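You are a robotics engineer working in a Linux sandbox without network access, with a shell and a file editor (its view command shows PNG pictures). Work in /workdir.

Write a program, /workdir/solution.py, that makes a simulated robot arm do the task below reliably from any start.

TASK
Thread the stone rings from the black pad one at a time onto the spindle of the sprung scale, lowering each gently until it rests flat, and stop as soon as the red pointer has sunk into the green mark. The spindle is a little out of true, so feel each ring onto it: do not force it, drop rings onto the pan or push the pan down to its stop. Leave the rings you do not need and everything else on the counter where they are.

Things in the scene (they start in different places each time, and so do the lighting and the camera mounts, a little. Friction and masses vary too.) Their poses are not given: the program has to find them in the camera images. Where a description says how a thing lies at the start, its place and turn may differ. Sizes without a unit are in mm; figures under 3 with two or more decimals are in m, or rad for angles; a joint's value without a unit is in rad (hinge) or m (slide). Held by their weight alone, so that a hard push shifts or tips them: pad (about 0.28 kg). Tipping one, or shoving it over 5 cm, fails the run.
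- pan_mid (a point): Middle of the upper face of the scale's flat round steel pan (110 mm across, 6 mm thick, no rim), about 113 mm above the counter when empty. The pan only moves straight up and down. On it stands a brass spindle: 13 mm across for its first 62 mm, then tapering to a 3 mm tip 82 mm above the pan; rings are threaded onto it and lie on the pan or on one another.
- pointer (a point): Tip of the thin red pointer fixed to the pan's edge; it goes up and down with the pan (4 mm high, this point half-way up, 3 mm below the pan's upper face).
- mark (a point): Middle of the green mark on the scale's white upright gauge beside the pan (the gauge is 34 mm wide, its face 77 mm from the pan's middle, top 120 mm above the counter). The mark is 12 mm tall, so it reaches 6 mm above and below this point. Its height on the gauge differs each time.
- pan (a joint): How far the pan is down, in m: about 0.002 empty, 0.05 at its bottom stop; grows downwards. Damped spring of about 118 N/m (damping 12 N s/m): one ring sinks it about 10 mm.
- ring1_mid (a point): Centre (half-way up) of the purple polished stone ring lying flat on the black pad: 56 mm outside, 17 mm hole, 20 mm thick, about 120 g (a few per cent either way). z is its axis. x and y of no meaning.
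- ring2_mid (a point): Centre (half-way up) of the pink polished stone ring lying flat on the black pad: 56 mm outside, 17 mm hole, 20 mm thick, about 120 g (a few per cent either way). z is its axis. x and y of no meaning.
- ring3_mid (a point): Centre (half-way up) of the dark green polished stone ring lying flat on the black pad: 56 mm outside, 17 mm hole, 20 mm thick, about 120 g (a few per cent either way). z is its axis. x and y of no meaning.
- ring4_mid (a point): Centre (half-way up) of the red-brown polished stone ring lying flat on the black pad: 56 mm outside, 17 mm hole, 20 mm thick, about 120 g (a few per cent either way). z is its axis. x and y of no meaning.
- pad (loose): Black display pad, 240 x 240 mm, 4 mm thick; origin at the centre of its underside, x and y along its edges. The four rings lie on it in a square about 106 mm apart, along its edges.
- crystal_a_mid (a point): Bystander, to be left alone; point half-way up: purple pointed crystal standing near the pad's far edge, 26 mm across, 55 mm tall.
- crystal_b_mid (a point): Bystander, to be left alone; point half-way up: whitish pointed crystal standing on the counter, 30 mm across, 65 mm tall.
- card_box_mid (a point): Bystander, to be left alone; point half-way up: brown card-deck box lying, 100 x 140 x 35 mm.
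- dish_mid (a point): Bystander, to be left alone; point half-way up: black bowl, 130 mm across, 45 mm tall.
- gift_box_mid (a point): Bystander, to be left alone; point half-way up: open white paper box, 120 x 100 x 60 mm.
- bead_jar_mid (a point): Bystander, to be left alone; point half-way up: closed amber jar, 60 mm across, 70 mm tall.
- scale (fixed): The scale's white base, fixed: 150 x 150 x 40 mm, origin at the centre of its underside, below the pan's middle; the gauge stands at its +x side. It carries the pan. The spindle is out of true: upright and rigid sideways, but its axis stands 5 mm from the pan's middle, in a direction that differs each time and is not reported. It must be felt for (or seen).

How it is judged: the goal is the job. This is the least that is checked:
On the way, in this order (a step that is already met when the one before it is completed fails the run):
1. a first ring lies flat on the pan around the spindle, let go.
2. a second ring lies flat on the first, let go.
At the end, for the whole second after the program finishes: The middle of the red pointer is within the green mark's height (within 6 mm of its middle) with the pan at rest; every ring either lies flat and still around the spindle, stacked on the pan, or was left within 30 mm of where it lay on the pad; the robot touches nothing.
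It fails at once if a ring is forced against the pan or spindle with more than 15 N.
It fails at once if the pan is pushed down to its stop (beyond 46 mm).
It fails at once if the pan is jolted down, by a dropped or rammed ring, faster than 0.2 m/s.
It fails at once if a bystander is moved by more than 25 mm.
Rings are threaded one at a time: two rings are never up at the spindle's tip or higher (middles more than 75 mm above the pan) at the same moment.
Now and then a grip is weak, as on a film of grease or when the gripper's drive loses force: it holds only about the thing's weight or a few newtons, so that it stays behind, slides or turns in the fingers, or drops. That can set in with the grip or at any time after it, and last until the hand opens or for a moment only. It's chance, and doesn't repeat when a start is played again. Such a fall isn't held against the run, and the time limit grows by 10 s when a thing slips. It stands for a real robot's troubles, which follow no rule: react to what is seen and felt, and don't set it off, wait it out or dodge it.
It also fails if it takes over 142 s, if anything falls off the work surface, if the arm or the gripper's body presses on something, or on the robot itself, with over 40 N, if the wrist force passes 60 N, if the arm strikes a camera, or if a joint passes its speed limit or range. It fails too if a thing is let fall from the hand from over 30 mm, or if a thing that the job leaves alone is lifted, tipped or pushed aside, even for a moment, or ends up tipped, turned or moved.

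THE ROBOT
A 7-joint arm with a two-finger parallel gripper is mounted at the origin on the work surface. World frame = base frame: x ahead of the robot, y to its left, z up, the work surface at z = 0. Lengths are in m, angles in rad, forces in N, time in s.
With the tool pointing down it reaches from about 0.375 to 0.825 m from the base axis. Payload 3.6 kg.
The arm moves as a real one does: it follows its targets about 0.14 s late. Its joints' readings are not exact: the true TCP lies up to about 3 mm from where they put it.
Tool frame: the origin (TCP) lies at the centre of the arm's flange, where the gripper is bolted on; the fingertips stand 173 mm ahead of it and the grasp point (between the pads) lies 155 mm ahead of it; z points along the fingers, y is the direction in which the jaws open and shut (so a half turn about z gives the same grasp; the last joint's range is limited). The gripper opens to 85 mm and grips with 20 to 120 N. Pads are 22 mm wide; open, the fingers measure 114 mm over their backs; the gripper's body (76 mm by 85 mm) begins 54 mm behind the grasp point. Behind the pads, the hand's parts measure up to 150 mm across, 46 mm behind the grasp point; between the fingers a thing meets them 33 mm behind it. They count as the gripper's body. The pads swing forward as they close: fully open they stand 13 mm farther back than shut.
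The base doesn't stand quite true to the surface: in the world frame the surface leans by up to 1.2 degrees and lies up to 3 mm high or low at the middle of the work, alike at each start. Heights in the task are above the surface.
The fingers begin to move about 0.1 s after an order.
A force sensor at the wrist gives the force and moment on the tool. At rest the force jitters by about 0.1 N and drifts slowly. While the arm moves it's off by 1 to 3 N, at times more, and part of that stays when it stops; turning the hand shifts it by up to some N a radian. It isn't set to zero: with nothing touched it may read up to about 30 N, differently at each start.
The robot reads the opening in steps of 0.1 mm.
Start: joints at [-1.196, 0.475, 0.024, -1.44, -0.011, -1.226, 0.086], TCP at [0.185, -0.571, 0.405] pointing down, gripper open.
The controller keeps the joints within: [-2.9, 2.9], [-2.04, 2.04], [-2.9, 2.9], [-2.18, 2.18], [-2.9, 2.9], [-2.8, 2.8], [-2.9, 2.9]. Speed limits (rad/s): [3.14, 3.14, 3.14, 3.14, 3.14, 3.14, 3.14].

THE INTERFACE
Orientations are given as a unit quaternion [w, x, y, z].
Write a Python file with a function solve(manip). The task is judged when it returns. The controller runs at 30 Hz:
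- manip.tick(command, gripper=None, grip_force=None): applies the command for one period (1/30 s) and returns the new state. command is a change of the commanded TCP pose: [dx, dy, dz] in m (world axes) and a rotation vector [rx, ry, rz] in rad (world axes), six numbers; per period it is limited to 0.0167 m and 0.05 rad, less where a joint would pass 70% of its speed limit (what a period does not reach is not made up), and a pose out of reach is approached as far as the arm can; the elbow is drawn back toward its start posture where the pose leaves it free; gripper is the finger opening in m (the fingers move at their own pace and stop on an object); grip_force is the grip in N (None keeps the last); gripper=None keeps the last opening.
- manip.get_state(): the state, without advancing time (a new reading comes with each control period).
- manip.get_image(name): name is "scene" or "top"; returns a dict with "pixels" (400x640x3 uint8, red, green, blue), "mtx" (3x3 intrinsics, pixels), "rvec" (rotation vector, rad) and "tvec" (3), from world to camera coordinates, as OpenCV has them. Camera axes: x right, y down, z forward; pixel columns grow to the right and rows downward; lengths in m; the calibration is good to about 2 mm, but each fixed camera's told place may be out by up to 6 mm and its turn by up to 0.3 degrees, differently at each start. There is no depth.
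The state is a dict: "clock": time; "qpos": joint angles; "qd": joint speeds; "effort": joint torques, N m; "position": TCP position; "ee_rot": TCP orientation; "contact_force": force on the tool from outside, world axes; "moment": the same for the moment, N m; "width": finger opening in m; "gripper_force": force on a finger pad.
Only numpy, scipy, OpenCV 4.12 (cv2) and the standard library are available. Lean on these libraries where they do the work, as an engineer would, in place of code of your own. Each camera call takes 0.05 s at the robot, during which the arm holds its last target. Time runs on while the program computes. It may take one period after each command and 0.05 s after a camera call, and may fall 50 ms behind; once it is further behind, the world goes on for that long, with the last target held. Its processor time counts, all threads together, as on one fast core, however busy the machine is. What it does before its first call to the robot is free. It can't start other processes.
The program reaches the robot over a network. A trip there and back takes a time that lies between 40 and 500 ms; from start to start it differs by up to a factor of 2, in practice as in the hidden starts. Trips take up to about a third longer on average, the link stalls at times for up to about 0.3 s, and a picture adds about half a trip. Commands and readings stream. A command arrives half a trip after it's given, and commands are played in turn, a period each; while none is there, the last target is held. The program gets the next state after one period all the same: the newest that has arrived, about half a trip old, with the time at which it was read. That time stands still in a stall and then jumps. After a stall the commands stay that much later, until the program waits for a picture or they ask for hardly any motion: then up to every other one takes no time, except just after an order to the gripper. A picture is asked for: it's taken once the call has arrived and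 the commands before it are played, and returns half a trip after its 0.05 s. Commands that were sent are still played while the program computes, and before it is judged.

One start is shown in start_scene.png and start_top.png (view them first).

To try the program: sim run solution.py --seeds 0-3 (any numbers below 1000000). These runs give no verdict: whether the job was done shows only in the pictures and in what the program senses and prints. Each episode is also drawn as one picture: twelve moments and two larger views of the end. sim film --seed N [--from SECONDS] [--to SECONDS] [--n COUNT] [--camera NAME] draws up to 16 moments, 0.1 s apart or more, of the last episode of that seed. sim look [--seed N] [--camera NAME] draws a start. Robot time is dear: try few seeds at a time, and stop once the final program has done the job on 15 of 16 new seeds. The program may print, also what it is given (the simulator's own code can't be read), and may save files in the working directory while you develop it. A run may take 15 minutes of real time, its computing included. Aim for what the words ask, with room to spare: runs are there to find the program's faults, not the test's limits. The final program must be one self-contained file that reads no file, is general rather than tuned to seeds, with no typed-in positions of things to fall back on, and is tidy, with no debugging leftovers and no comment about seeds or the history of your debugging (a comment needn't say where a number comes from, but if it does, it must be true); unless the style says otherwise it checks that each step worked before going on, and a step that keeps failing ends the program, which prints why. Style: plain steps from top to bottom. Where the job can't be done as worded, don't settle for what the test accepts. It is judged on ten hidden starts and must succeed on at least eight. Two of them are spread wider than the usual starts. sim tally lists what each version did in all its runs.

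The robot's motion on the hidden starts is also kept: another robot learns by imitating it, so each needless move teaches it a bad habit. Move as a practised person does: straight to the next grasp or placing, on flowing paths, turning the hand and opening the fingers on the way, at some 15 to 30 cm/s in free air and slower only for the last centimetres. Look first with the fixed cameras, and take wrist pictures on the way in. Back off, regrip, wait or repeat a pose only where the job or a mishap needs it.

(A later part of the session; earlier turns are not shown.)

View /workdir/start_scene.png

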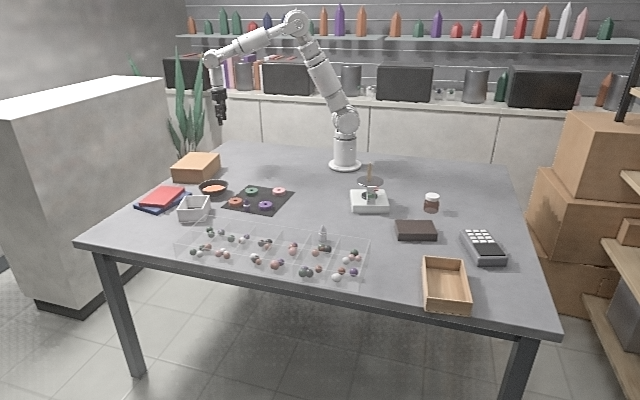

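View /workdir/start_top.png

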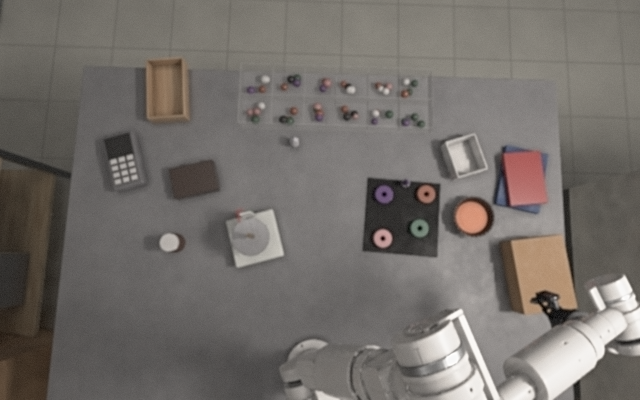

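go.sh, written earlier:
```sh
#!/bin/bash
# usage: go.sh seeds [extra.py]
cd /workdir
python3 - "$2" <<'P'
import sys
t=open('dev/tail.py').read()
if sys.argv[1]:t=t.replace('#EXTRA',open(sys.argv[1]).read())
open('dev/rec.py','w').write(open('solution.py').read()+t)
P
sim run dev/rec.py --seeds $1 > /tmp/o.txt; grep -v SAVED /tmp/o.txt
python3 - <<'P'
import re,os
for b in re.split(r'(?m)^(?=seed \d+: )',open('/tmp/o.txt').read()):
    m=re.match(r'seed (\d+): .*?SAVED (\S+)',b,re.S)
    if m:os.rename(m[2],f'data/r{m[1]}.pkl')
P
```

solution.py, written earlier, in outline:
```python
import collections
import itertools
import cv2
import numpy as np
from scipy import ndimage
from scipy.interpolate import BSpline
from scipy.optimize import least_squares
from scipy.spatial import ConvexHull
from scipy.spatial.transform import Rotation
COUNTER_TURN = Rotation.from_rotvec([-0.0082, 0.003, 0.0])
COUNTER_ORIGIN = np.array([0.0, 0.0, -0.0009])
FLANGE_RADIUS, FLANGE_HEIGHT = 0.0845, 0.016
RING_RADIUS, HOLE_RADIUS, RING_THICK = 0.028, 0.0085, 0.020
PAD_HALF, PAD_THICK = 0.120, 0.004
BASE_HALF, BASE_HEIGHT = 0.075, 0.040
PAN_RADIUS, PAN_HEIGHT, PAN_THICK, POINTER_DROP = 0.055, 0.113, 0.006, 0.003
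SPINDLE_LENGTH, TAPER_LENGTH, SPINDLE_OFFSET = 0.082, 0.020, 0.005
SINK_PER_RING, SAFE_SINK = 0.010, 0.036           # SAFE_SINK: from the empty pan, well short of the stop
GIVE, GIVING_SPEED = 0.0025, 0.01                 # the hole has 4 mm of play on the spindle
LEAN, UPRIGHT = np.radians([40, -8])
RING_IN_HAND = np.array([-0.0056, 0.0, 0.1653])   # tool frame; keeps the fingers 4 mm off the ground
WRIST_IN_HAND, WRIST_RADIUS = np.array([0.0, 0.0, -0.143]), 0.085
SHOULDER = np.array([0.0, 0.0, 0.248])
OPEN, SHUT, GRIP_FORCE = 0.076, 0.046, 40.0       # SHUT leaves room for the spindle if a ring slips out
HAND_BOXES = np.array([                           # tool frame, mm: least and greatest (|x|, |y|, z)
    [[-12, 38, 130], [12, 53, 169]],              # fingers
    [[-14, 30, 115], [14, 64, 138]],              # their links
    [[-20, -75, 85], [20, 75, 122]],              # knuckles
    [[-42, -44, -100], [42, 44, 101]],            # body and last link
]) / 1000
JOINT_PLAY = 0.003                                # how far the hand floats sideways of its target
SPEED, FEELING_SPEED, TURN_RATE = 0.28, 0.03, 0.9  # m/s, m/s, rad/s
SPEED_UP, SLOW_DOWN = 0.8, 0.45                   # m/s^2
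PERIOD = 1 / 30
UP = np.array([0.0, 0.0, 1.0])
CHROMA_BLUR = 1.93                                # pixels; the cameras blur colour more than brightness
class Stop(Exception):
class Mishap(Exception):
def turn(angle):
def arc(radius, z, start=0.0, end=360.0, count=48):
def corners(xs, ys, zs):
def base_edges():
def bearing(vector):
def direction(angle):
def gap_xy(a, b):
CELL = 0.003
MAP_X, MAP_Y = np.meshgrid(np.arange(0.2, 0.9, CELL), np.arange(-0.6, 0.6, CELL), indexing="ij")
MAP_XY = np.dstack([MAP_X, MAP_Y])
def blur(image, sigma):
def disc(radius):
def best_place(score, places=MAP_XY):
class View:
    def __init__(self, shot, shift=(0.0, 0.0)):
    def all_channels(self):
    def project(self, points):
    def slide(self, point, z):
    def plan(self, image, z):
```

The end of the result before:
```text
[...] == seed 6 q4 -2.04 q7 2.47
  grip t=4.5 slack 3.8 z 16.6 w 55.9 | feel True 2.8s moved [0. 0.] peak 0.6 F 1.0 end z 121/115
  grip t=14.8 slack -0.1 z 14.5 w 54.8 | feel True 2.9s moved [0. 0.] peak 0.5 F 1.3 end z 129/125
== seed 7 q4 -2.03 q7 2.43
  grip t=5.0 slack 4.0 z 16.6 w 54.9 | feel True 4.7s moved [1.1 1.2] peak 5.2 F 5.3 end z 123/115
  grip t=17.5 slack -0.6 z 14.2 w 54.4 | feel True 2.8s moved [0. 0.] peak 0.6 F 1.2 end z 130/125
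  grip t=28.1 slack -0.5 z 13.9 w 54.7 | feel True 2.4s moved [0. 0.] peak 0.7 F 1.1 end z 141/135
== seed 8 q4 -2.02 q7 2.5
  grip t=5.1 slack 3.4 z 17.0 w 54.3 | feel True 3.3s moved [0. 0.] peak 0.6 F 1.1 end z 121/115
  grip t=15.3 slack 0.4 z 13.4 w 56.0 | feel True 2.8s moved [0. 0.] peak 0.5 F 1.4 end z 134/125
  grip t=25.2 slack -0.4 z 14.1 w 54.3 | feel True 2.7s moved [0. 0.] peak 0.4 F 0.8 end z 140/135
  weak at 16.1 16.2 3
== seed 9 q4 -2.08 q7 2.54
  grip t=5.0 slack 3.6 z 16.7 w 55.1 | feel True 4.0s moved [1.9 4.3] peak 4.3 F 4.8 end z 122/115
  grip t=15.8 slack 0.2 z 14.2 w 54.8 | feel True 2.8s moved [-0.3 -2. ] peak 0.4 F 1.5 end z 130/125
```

```bash
cd /workdir && cat > dev/t19.py <<'P'
import sys,pickle;sys.path[:0]=['.','dev']
from solution import *
np.set_printoptions(precision=1,suppress=True,linewidth=220,sign=' ',floatmode='fixed')
for s in sys.argv[1:]:
    R=pickle.load(open(f'data/r{s}.pkl','rb'));log=R['log'];top=View(R['pics'][0][2]);aim_at_robot_base(top);sc=Scale(top,View(R['pics'][1][2]));k=0
    for n,i,j,r,a in R['ev']:
        if n=='grip':off=r
        if n=='feel_down':
            L=log[i:j];tip=0.205-0.01*k;k+=1
            p=[l for l in L if l['place'][2]<tip+0.004][0];e=L[-1];d=direction(e['pose'][3]);T=np.array([d,[-d[1],d[0]]])
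            print(s,k,'lag at tip',T@(p['place']-L[0]['pose'])[:2]*1e3,'ring-spindle at tip',T@(p['place'][:2]+off*d-sc.spindle)*1e3,'at end',T@(e['place'][:2]+off*d-sc.spindle)*1e3,'lag end',T@(e['place']-e['pose'])[:2]*1e3)
P
python3 dev/t19.py 2 3 4 5 6 7 8 9
```

```text
Traceback (most recent call last):
  File "/workdir/dev/t19.py", line 11, in <module>
    print(s,k,'lag at tip',T@(p['place']-L[0]['pose'])[:2]*1e3,'ring-spindle at tip',T@(p['place'][:2]+off*d-sc.spindle)*1e3,'at end',T@(e['place'][:2]+off*d-sc.spindle)*1e3,'lag end',T@(e['place']-e['pose'])[:2]*1e3)
                              ~~~~~~~~~~^~~~~~~~~~~~~
ValueError: operands could not be broadcast together with shapes (3,) (5,)
```

```bash
cd /workdir && sed -i "s/L\[0\]\['pose'\])/L[0]['pose'][:3])/; s/e\['pose'\])\[:2\]/e['pose'][:3])[:2]/" dev/t19.py; python3 dev/t19.py 2 3 4 5 6 7 8 9
```

```text
2 1 lag at tip [-0.7 -0.7] ring-spindle at tip [-0.7 -0.7] at end [ 0.9 -2.7] lag end [-0.0 -1.4]
2 2 lag at tip [ 0.1 -0.3] ring-spindle at tip [ 0.9 -1.6] at end [-0.2 -1.6] lag end [-1.0 -0.3]
2 3 lag at tip [-1.4 -0.6] ring-spindle at tip [-0.5 -1.8] at end [ 0.4 -1.3] lag end [-0.5 -0.1]
3 1 lag at tip [ 0.8 -0.6] ring-spindle at tip [ 0.8 -0.6] at end [ 0.1 -0.4] lag end [ 0.1 -0.4]
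3 2 lag at tip [ 1.1 -0.2] ring-spindle at tip [ 1.1 -0.2] at end [-2.4 -0.0] lag end [ 0.2 -0.5]
3 3 lag at tip [ 0.9 -1.4] ring-spindle at tip [-1.7 -1.0] at end [-2.4 -0.0] lag end [ 0.1 -0.4]
4 1 lag at tip [-0.1 -0.1] ring-spindle at tip [-0.1 -0.1] at end [ 2.2 -0.4] lag end [-0.5 -0.0]
4 2 lag at tip [-0.1 -0.2] ring-spindle at tip [ 2.6 -0.5] at end [ 1.9 -0.4] lag end [-0.8 -0.1]
5 1 lag at tip [ 0.7 -0.5] ring-spindle at tip [ 0.7 -0.5] at end [ 0.3  0.0] lag end [ 0.3  0.0]
5 2 lag at tip [ 0.4 -0.3] ring-spindle at tip [ 0.4 -0.3] at end [ 0.4  0.1] lag end [ 0.4  0.1]
5 3 lag at tip [ 0.4 -0.9] ring-spindle at tip [ 0.4 -0.9] at end [ 0.4  0.1] lag end [ 0.4  0.1]
6 1 lag at tip [ 1.3 -0.4] ring-spindle at tip [ 1.3 -0.4] at end [ 0.2 -0.2] lag end [ 0.2 -0.2]
6 2 lag at tip [ 1.0 -0.2] ring-spindle at tip [ 1.0 -0.2] at end [ 0.3 -0.2] lag end [ 0.3 -0.2]
7 1 lag at tip [ 1.4 -0.4] ring-spindle at tip [ 1.4 -0.4] at end [ 1.2 -1.9] lag end [ 0.2 -0.6]
7 2 lag at tip [ 1.6 -0.8] ring-spindle at tip [ 2.6 -2.0] at end [ 1.3 -1.8] lag end [ 0.3 -0.6]
7 3 lag at tip [ 2.7 -0.6] ring-spindle at tip [ 3.7 -1.8] at end [ 1.5 -1.7] lag end [ 0.5 -0.5]
8 1 lag at tip [ 0.6 -0.2] ring-spindle at tip [ 0.6 -0.2] at end [-0.2 -0.1] lag end [-0.2 -0.1]
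8 2 lag at tip [ 0.3 -0.4] ring-spindle at tip [ 0.3 -0.4] at end [-0.2 -0.1] lag end [-0.2 -0.1]
8 3 lag at tip [-0.1 -1.1] ring-spindle at tip [-0.1 -1.1] at end [-0.2 -0.1] lag end [-0.2 -0.1]
9 1 lag at tip [ 0.4 -0.6] ring-spindle at tip [ 0.4 -0.6] at end [ 4.2 -2.4] lag end [-0.0 -0.2]
9 2 lag at tip [ 0.9 -0.2] ring-spindle at tip [ 5.2 -2.2] at end [ 2.5 -1.7] lag end [ 0.2 -0.0]
```

```bash
cd /workdir && cat > dev/inj1.py <<'P'
_carry=carry;_n=[0,0]
def carry(arm,scale,target,heading):
    _n[0]+=1;_n[1]=len(REC['log'])
    return _carry(arm,scale,target+(np.array([0.008,-0.006]) if _n[0]==1 else 0),heading)
def HOOK(s,g):
    k=len(REC['log'])-_n[1]
    if _n[0]==2 and 38<=k<60:return 0.066
    return g
P
dev/go.sh 20 dev/inj1.py; python3 dev/sum.py 20; ls -t pics | head -2
```

```text
seed 20: ran (45.93 s, 0.33 s of it while the program computed)
  peaks (forces smoothed over 0.04 s; joint_speed as a share of its limit): {'wrist_N': 10.61, 'joint_speed': 0.49}
  printed:
    the pointer stands 31.2 mm above the middle of the mark
    the ring sticks; looking at how it sits in the fingers
    ring 1 is on; the pointer stands 21.3 mm above the middle of the mark
    the ring slipped out of the fingers; looking where it lies
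    ring 2 is on; the pointer stands 10.8 mm above the middle of the mark
    ring 3 is on; the pointer stands 1.3 mm above the middle of the mark
seed 20 drawn, picture: /workdir/pics/film_32_20.png
1 run
== seed 20 q4 -2.03 q7 2.57
  grip t=4.6 slack 3.7 z 16.8 w 54.4 | feel False 4.0s moved [0. 0.] peak 2.1 F 3.2 end z 184/185
   find_held_ring 12.3583 [437.  189.5 228.9]
  grip t=4.6 slack 3.7 z 16.8 w 54.4 | feel True 3.7s moved [-3.4 -1. ] peak 4.4 F 4.4 end z 121/115
   find_lying_ring 23.5083 [511.7 -36.1  10. ]
   find_lying_ring 23.5083 [512.  -36.1  10. ]
  grip t=27.1 slack -0.6 z 9.5 w 54.1 | feel True 2.8s moved [0. 0.] peak 0.5 F 1.3 end z 130/125
  grip t=36.7 slack -0.8 z 13.6 w 54.3 | feel True 2.8s moved [0. 0.] peak 0.6 F 0.9 end z 137/135
  weak at 23.5 23.5 1
film_32_20.png
film_31_9.png
```

View /workdir/pics/film_32_20.png

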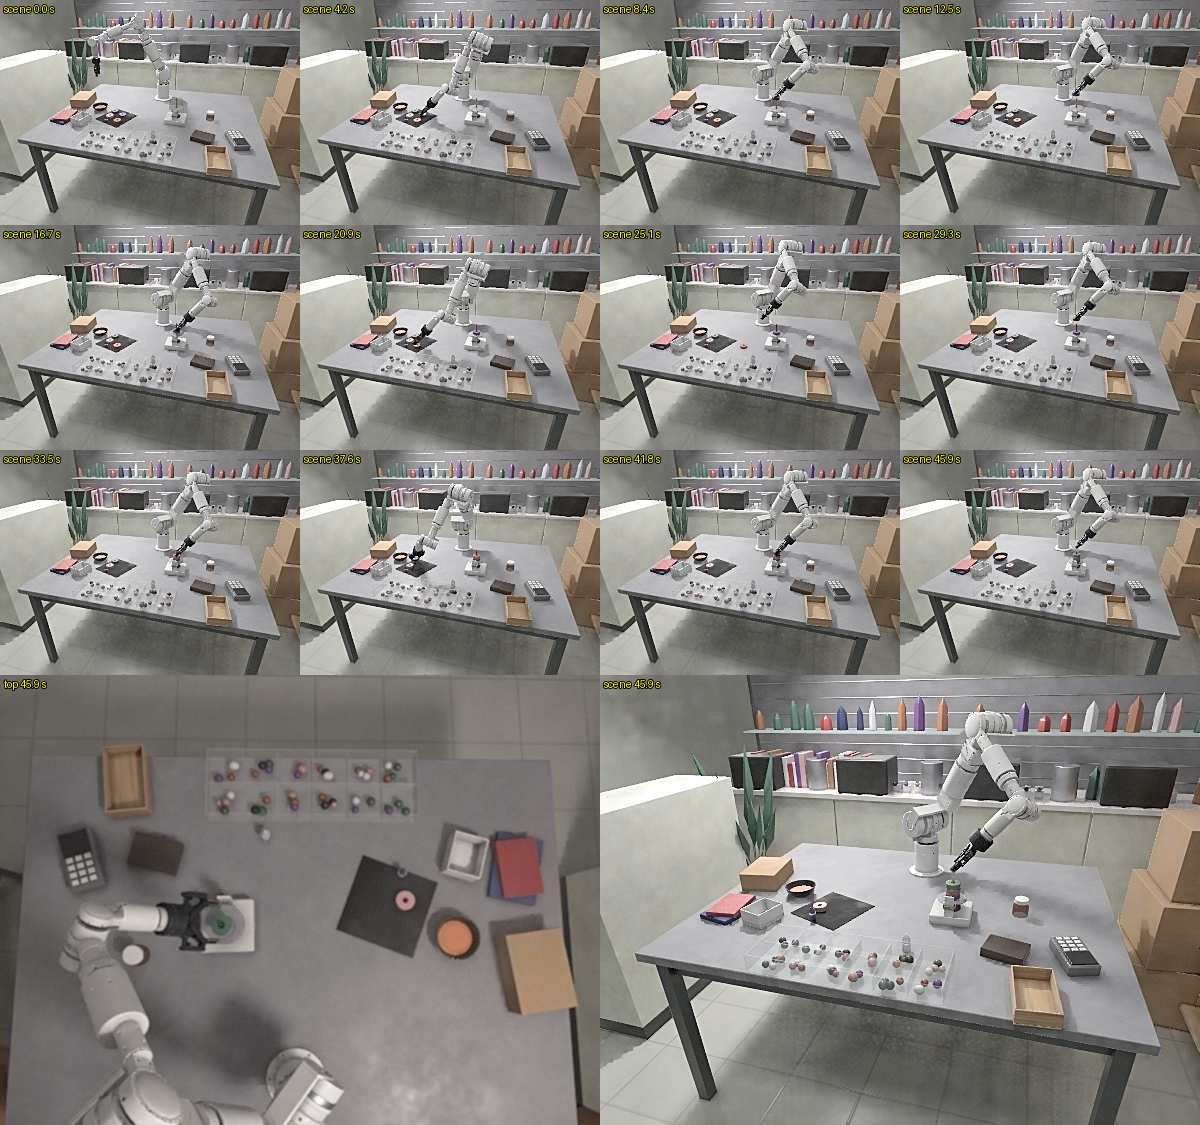

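```bash
cd /workdir && cat > dev/inj2.py <<'P'
_carry=carry;_n=[0,0,None,0]
def carry(arm,scale,target,heading):
    _n[0]+=1;_n[2]=(arm,scale);_n[3]=0
    return _carry(arm,scale,target,heading)
def HOOK(s,g):
    if _n[2] is None:return g
    arm,scale=_n[2]
    if _n[3]==0 and ((_n[0]==1 and gap_xy(arm.pose[:2],scale.spindle)<0.17) or (_n[0]==3 and gap_xy(arm.pose[:2],scale.spindle)<0.02 and arm.pose[2]<scale.tip-0.02)):_n[3]=1
    if 0<_n[3]<22:_n[3]+=1;return 0.066
    return g
P
dev/go.sh 21-22 dev/inj2.py; python3 dev/sum.py 21 22
```

```text
seed 21: ran (41.87 s, 0.32 s of it while the program computed)
  peaks (forces smoothed over 0.04 s; joint_speed as a share of its limit): {'wrist_N': 18.4, 'joint_speed': 0.37}
  printed:
    the pointer stands 25.3 mm above the middle of the mark
    the ring slipped out of the fingers; looking where it lies
    the ring had to be moved into the open; looking where it lies
    ring 1 is on; the pointer stands 16.5 mm above the middle of the mark
    the ring slipped out of the fingers; looking where it lies
    stopped: a ring has fallen and is not to be seen lying flat
seed 22: ran (31.21 s, 0.37 s of it while the program computed)
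  peaks (forces smoothed over 0.04 s; joint_speed as a share of its limit): {'wrist_N': 7.57, 'joint_speed': 0.49}
  printed:
    the pointer stands 16.4 mm above the middle of the mark
    the ring slipped out of the fingers; looking where it lies
    ring 1 is on; the pointer stands 7.0 mm above the middle of the mark
    the ring slipped out of the fingers; looking where it lies
    ring 2 is on; the pointer stands -3.0 mm above the middle of the mark
seed 21 drawn, picture: /workdir/pics/film_34_21.png
seed 22 drawn, picture: /workdir/pics/film_34_22.png
2 run
== seed 21 q4 -2.01 q7 2.37
   find_lying_ring 6.8833 [558.   47.8  10. ]
   find_lying_ring 6.8833 [558.8  47.7  10. ]
   find_lying_ring 14.775 None
   find_lying_ring 16.8167 [558.3 -52.3  14. ]
   find_lying_ring 16.8167 [558.5 -52.4  14. ]
  grip t=20.5 slack 1.3 z 14.7 w 54.7 | feel True 3.0s moved [0. 0.] peak 0.6 F 1.0 end z 120/115
   find_lying_ring 34.6583 None
   find_lying_ring 36.7667 None
   find_lying_ring 39.7667 None
  weak at 6.8 33.7 3
== seed 22 q4 -2.07 q7 2.64
   find_lying_ring 8.0667 [515.2 -30.9  10. ]
   find_lying_ring 8.0667 [515.7 -31.3  10. ]
  grip t=12.4 slack 1.1 z 10.0 w 55.2 | feel True 3.1s moved [0. 0.] peak 0.5 F 1.0 end z 120/115
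   find_lying_ring 27.7333 [535.2 209.7 123. ]
   find_lying_ring 27.7333 [535.5 209.7 123. ]
  weak at 7.2 26.8 15
```

View /workdir/pics/film_34_21.png

```bash
cd /workdir && python3 - <<'P'
import pickle,cv2,numpy as np
R=pickle.load(open('data/r21.pkl','rb'));T=[p for p in R['pics'] if p[0]=='top']
ims=[cv2.resize(p[2]['pixels'][60:330,120:480,::-1],None,fx=1.6,fy=1.6,interpolation=cv2.INTER_CUBIC) for p in T]
print(len(ims));
while len(ims)%3:ims.append(ims[0]*0)
cv2.imwrite('/tmp/a.png',np.vstack([np.hstack(ims[i:i+3]) for i in range(0,len(ims),3)]))
for e in R['ev']:print(e[0],round(R['log'][e[1]-1]['clock'],1),round(R['log'][e[2]-1]['clock'],1),e[3],e[4])
P
```

View /tmp/a.png

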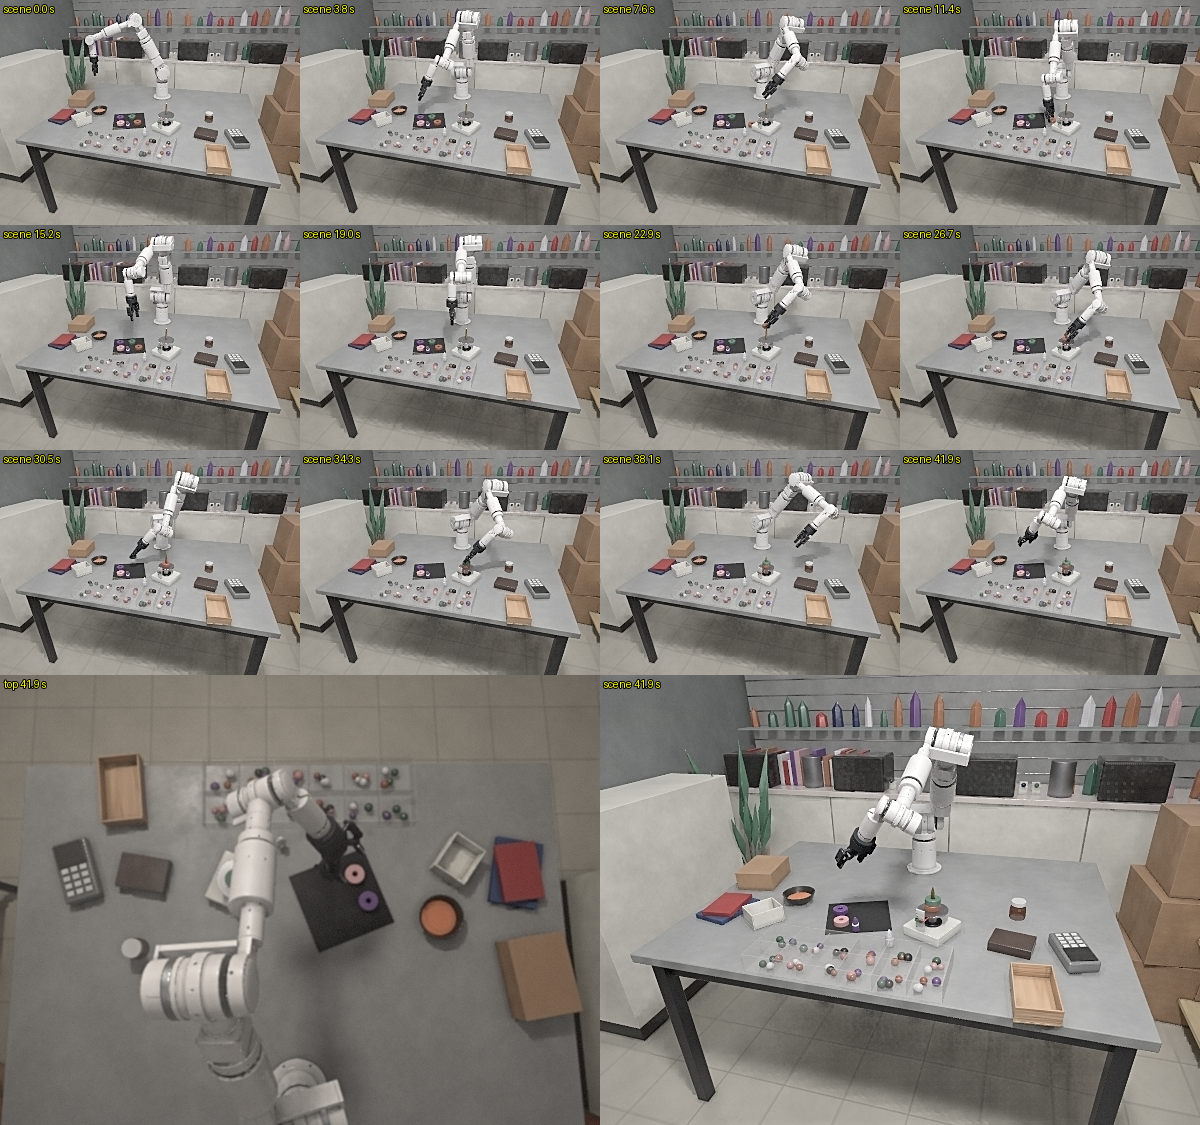

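```text
9
come_down 39.8 4.6 None [array([ 0.56105285, -0.06197861,  0.014     ])]
grip 4.6 5.2 0.0014481624593050458 []
find_lying_ring 6.9 6.9 [0.55797859 0.0478247  0.01      ] [array([[False, False, False, ..., False, False, False],
       [False, False, False, ..., False, False, False],
       [False, False, False, ..., False, False, False],
       ...,
       [False, False, False, ..., False, False, False],
       [False, False, False, ..., False, False, False],
       [False, False, False, ..., False, False, False]], shape=(234, 400))]
find_lying_ring 6.9 6.9 [0.55879379 0.04765169 0.01      ] [array([[False, False, False, ..., False, False, False],
       [False, False, False, ..., False, False, False],
       [False, False, False, ..., False, False, False],
       ...,
       [False, False, False, ..., False, False, False],
       [False, False, False, ..., False, False, False],
       [False, False, False, ..., False, False, False]], shape=(234, 400))]
search 6.7 6.9 [0.55879379 0.04765169 0.01      ] [array([[False, False, False, ..., False, False, False],
       [False, False, False, ..., False, False, False],
       [False, False, False, ..., False, False, False],
       ...,
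       [False, False, False, ..., False, False, False],
       [False, False, False, ..., False, False, False],
       [False, False, False, ..., False, False, False]], shape=(234, 400)), array([-2.15, -1.9 ])]
come_down 6.9 9.7 None [array([0.55879379, 0.04765169, 0.01      ])]
grip 9.7 10.5 0.00103802328452212 []
come_down 10.5 12.8 None [array([ 0.56105285, -0.06197861,  0.026     ])]
release 12.8 13.1 None []
find_lying_ring 14.8 14.8 None [array([[False, False, False, ..., False, False, False],
       [False, False, False, ..., False, False, False],
       [False, False, False, ..., False, False, False],
       ...,
       [False, False, False, ..., False, False, False],
       [False, False, False, ..., False, False, False],
       [False, False, False, ..., False, False, False]], shape=(234, 400))]
find_lying_ring 16.8 16.8 [ 0.55834076 -0.05234954  0.014     ] [array([[False, False, False, ..., False, False, False],
       [False, False, False, ..., False, False, False],
       [False, False, False, ..., False, False, False],
       ...,
       [False, False, False, ..., False, False, False],
       [False, False, False, ..., False, False, False],
       [False, False, False, ..., False, False, False]], shape=(234, 400))]
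find_lying_ring 16.8 16.8 [ 0.55850419 -0.05235365  0.014     ] [array([[False, False, False, ..., False, False, False],
       [False, False, False, ..., False, False, False],
       [False, False, False, ..., False, False, False],
       ...,
       [False, False, False, ..., False, False, False],
       [False, False, False, ..., False, False, False],
       [False, False, False, ..., False, False, False]], shape=(234, 400))]
search 13.1 16.8 [ 0.55850419 -0.05235365  0.014     ] [array([[False, False, False, ..., False, False, False],
       [False, False, False, ..., False, False, False],
       [False, False, False, ..., False, False, False],
       ...,
       [False, False, False, ..., False, False, False],
       [False, False, False, ..., False, False, False],
       [False, False, False, ..., False, False, False]], shape=(234, 400)), array([-2.15, -1.9 ])]
come_down 16.8 19.8 None [array([ 0.55850419, -0.05235365,  0.014     ])]
grip 19.8 20.5 0.0013325985417551145 []
carry 20.5 22.4 None [array([0.57324555, 0.15525462])]
feel_down 22.4 25.4 True []
release 25.4 25.7 None []
come_down 25.7 28.7 None [array([ 0.48800863, -0.13151759,  0.014     ])]
grip 28.7 29.4 0.001177271522005386 []
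carry 29.4 31.6 None [array([0.57269324, 0.15533701])]
find_lying_ring 34.7 34.7 None [array([[False, False, False, ..., False, False, False],
       [False, False, False, ..., False, False, False],
       [False, False, False, ..., False, False, False],
       ...,
       [False, False, False, ..., False, False, False],
       [False, False, False, ..., False, False, False],
       [False, False, False, ..., False, False, False]], shape=(234, 400))]
find_lying_ring 36.8 36.8 None [array([[False, False, False, ..., False, False, False],
       [False, False, False, ..., False, False, False],
       [False, False, False, ..., False, False, False],
       ...,
       [False, False, False, ..., False, False, False],
       [False, False, False, ..., False, False, False],
       [False, False, False, ..., False, False, False]], shape=(234, 400))]
find_lying_ring 39.8 39.8 None [array([[False, False, False, ..., False, False, False],
       [False, False, False, ..., False, False, False],
       [False, False, False, ..., False, False, False],
       ...,
       [False, False, False, ..., False, False, False],
       [False, False, False, ..., False, False, False],
       [False, False, False, ..., False, False, False]], shape=(234, 400))]
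```

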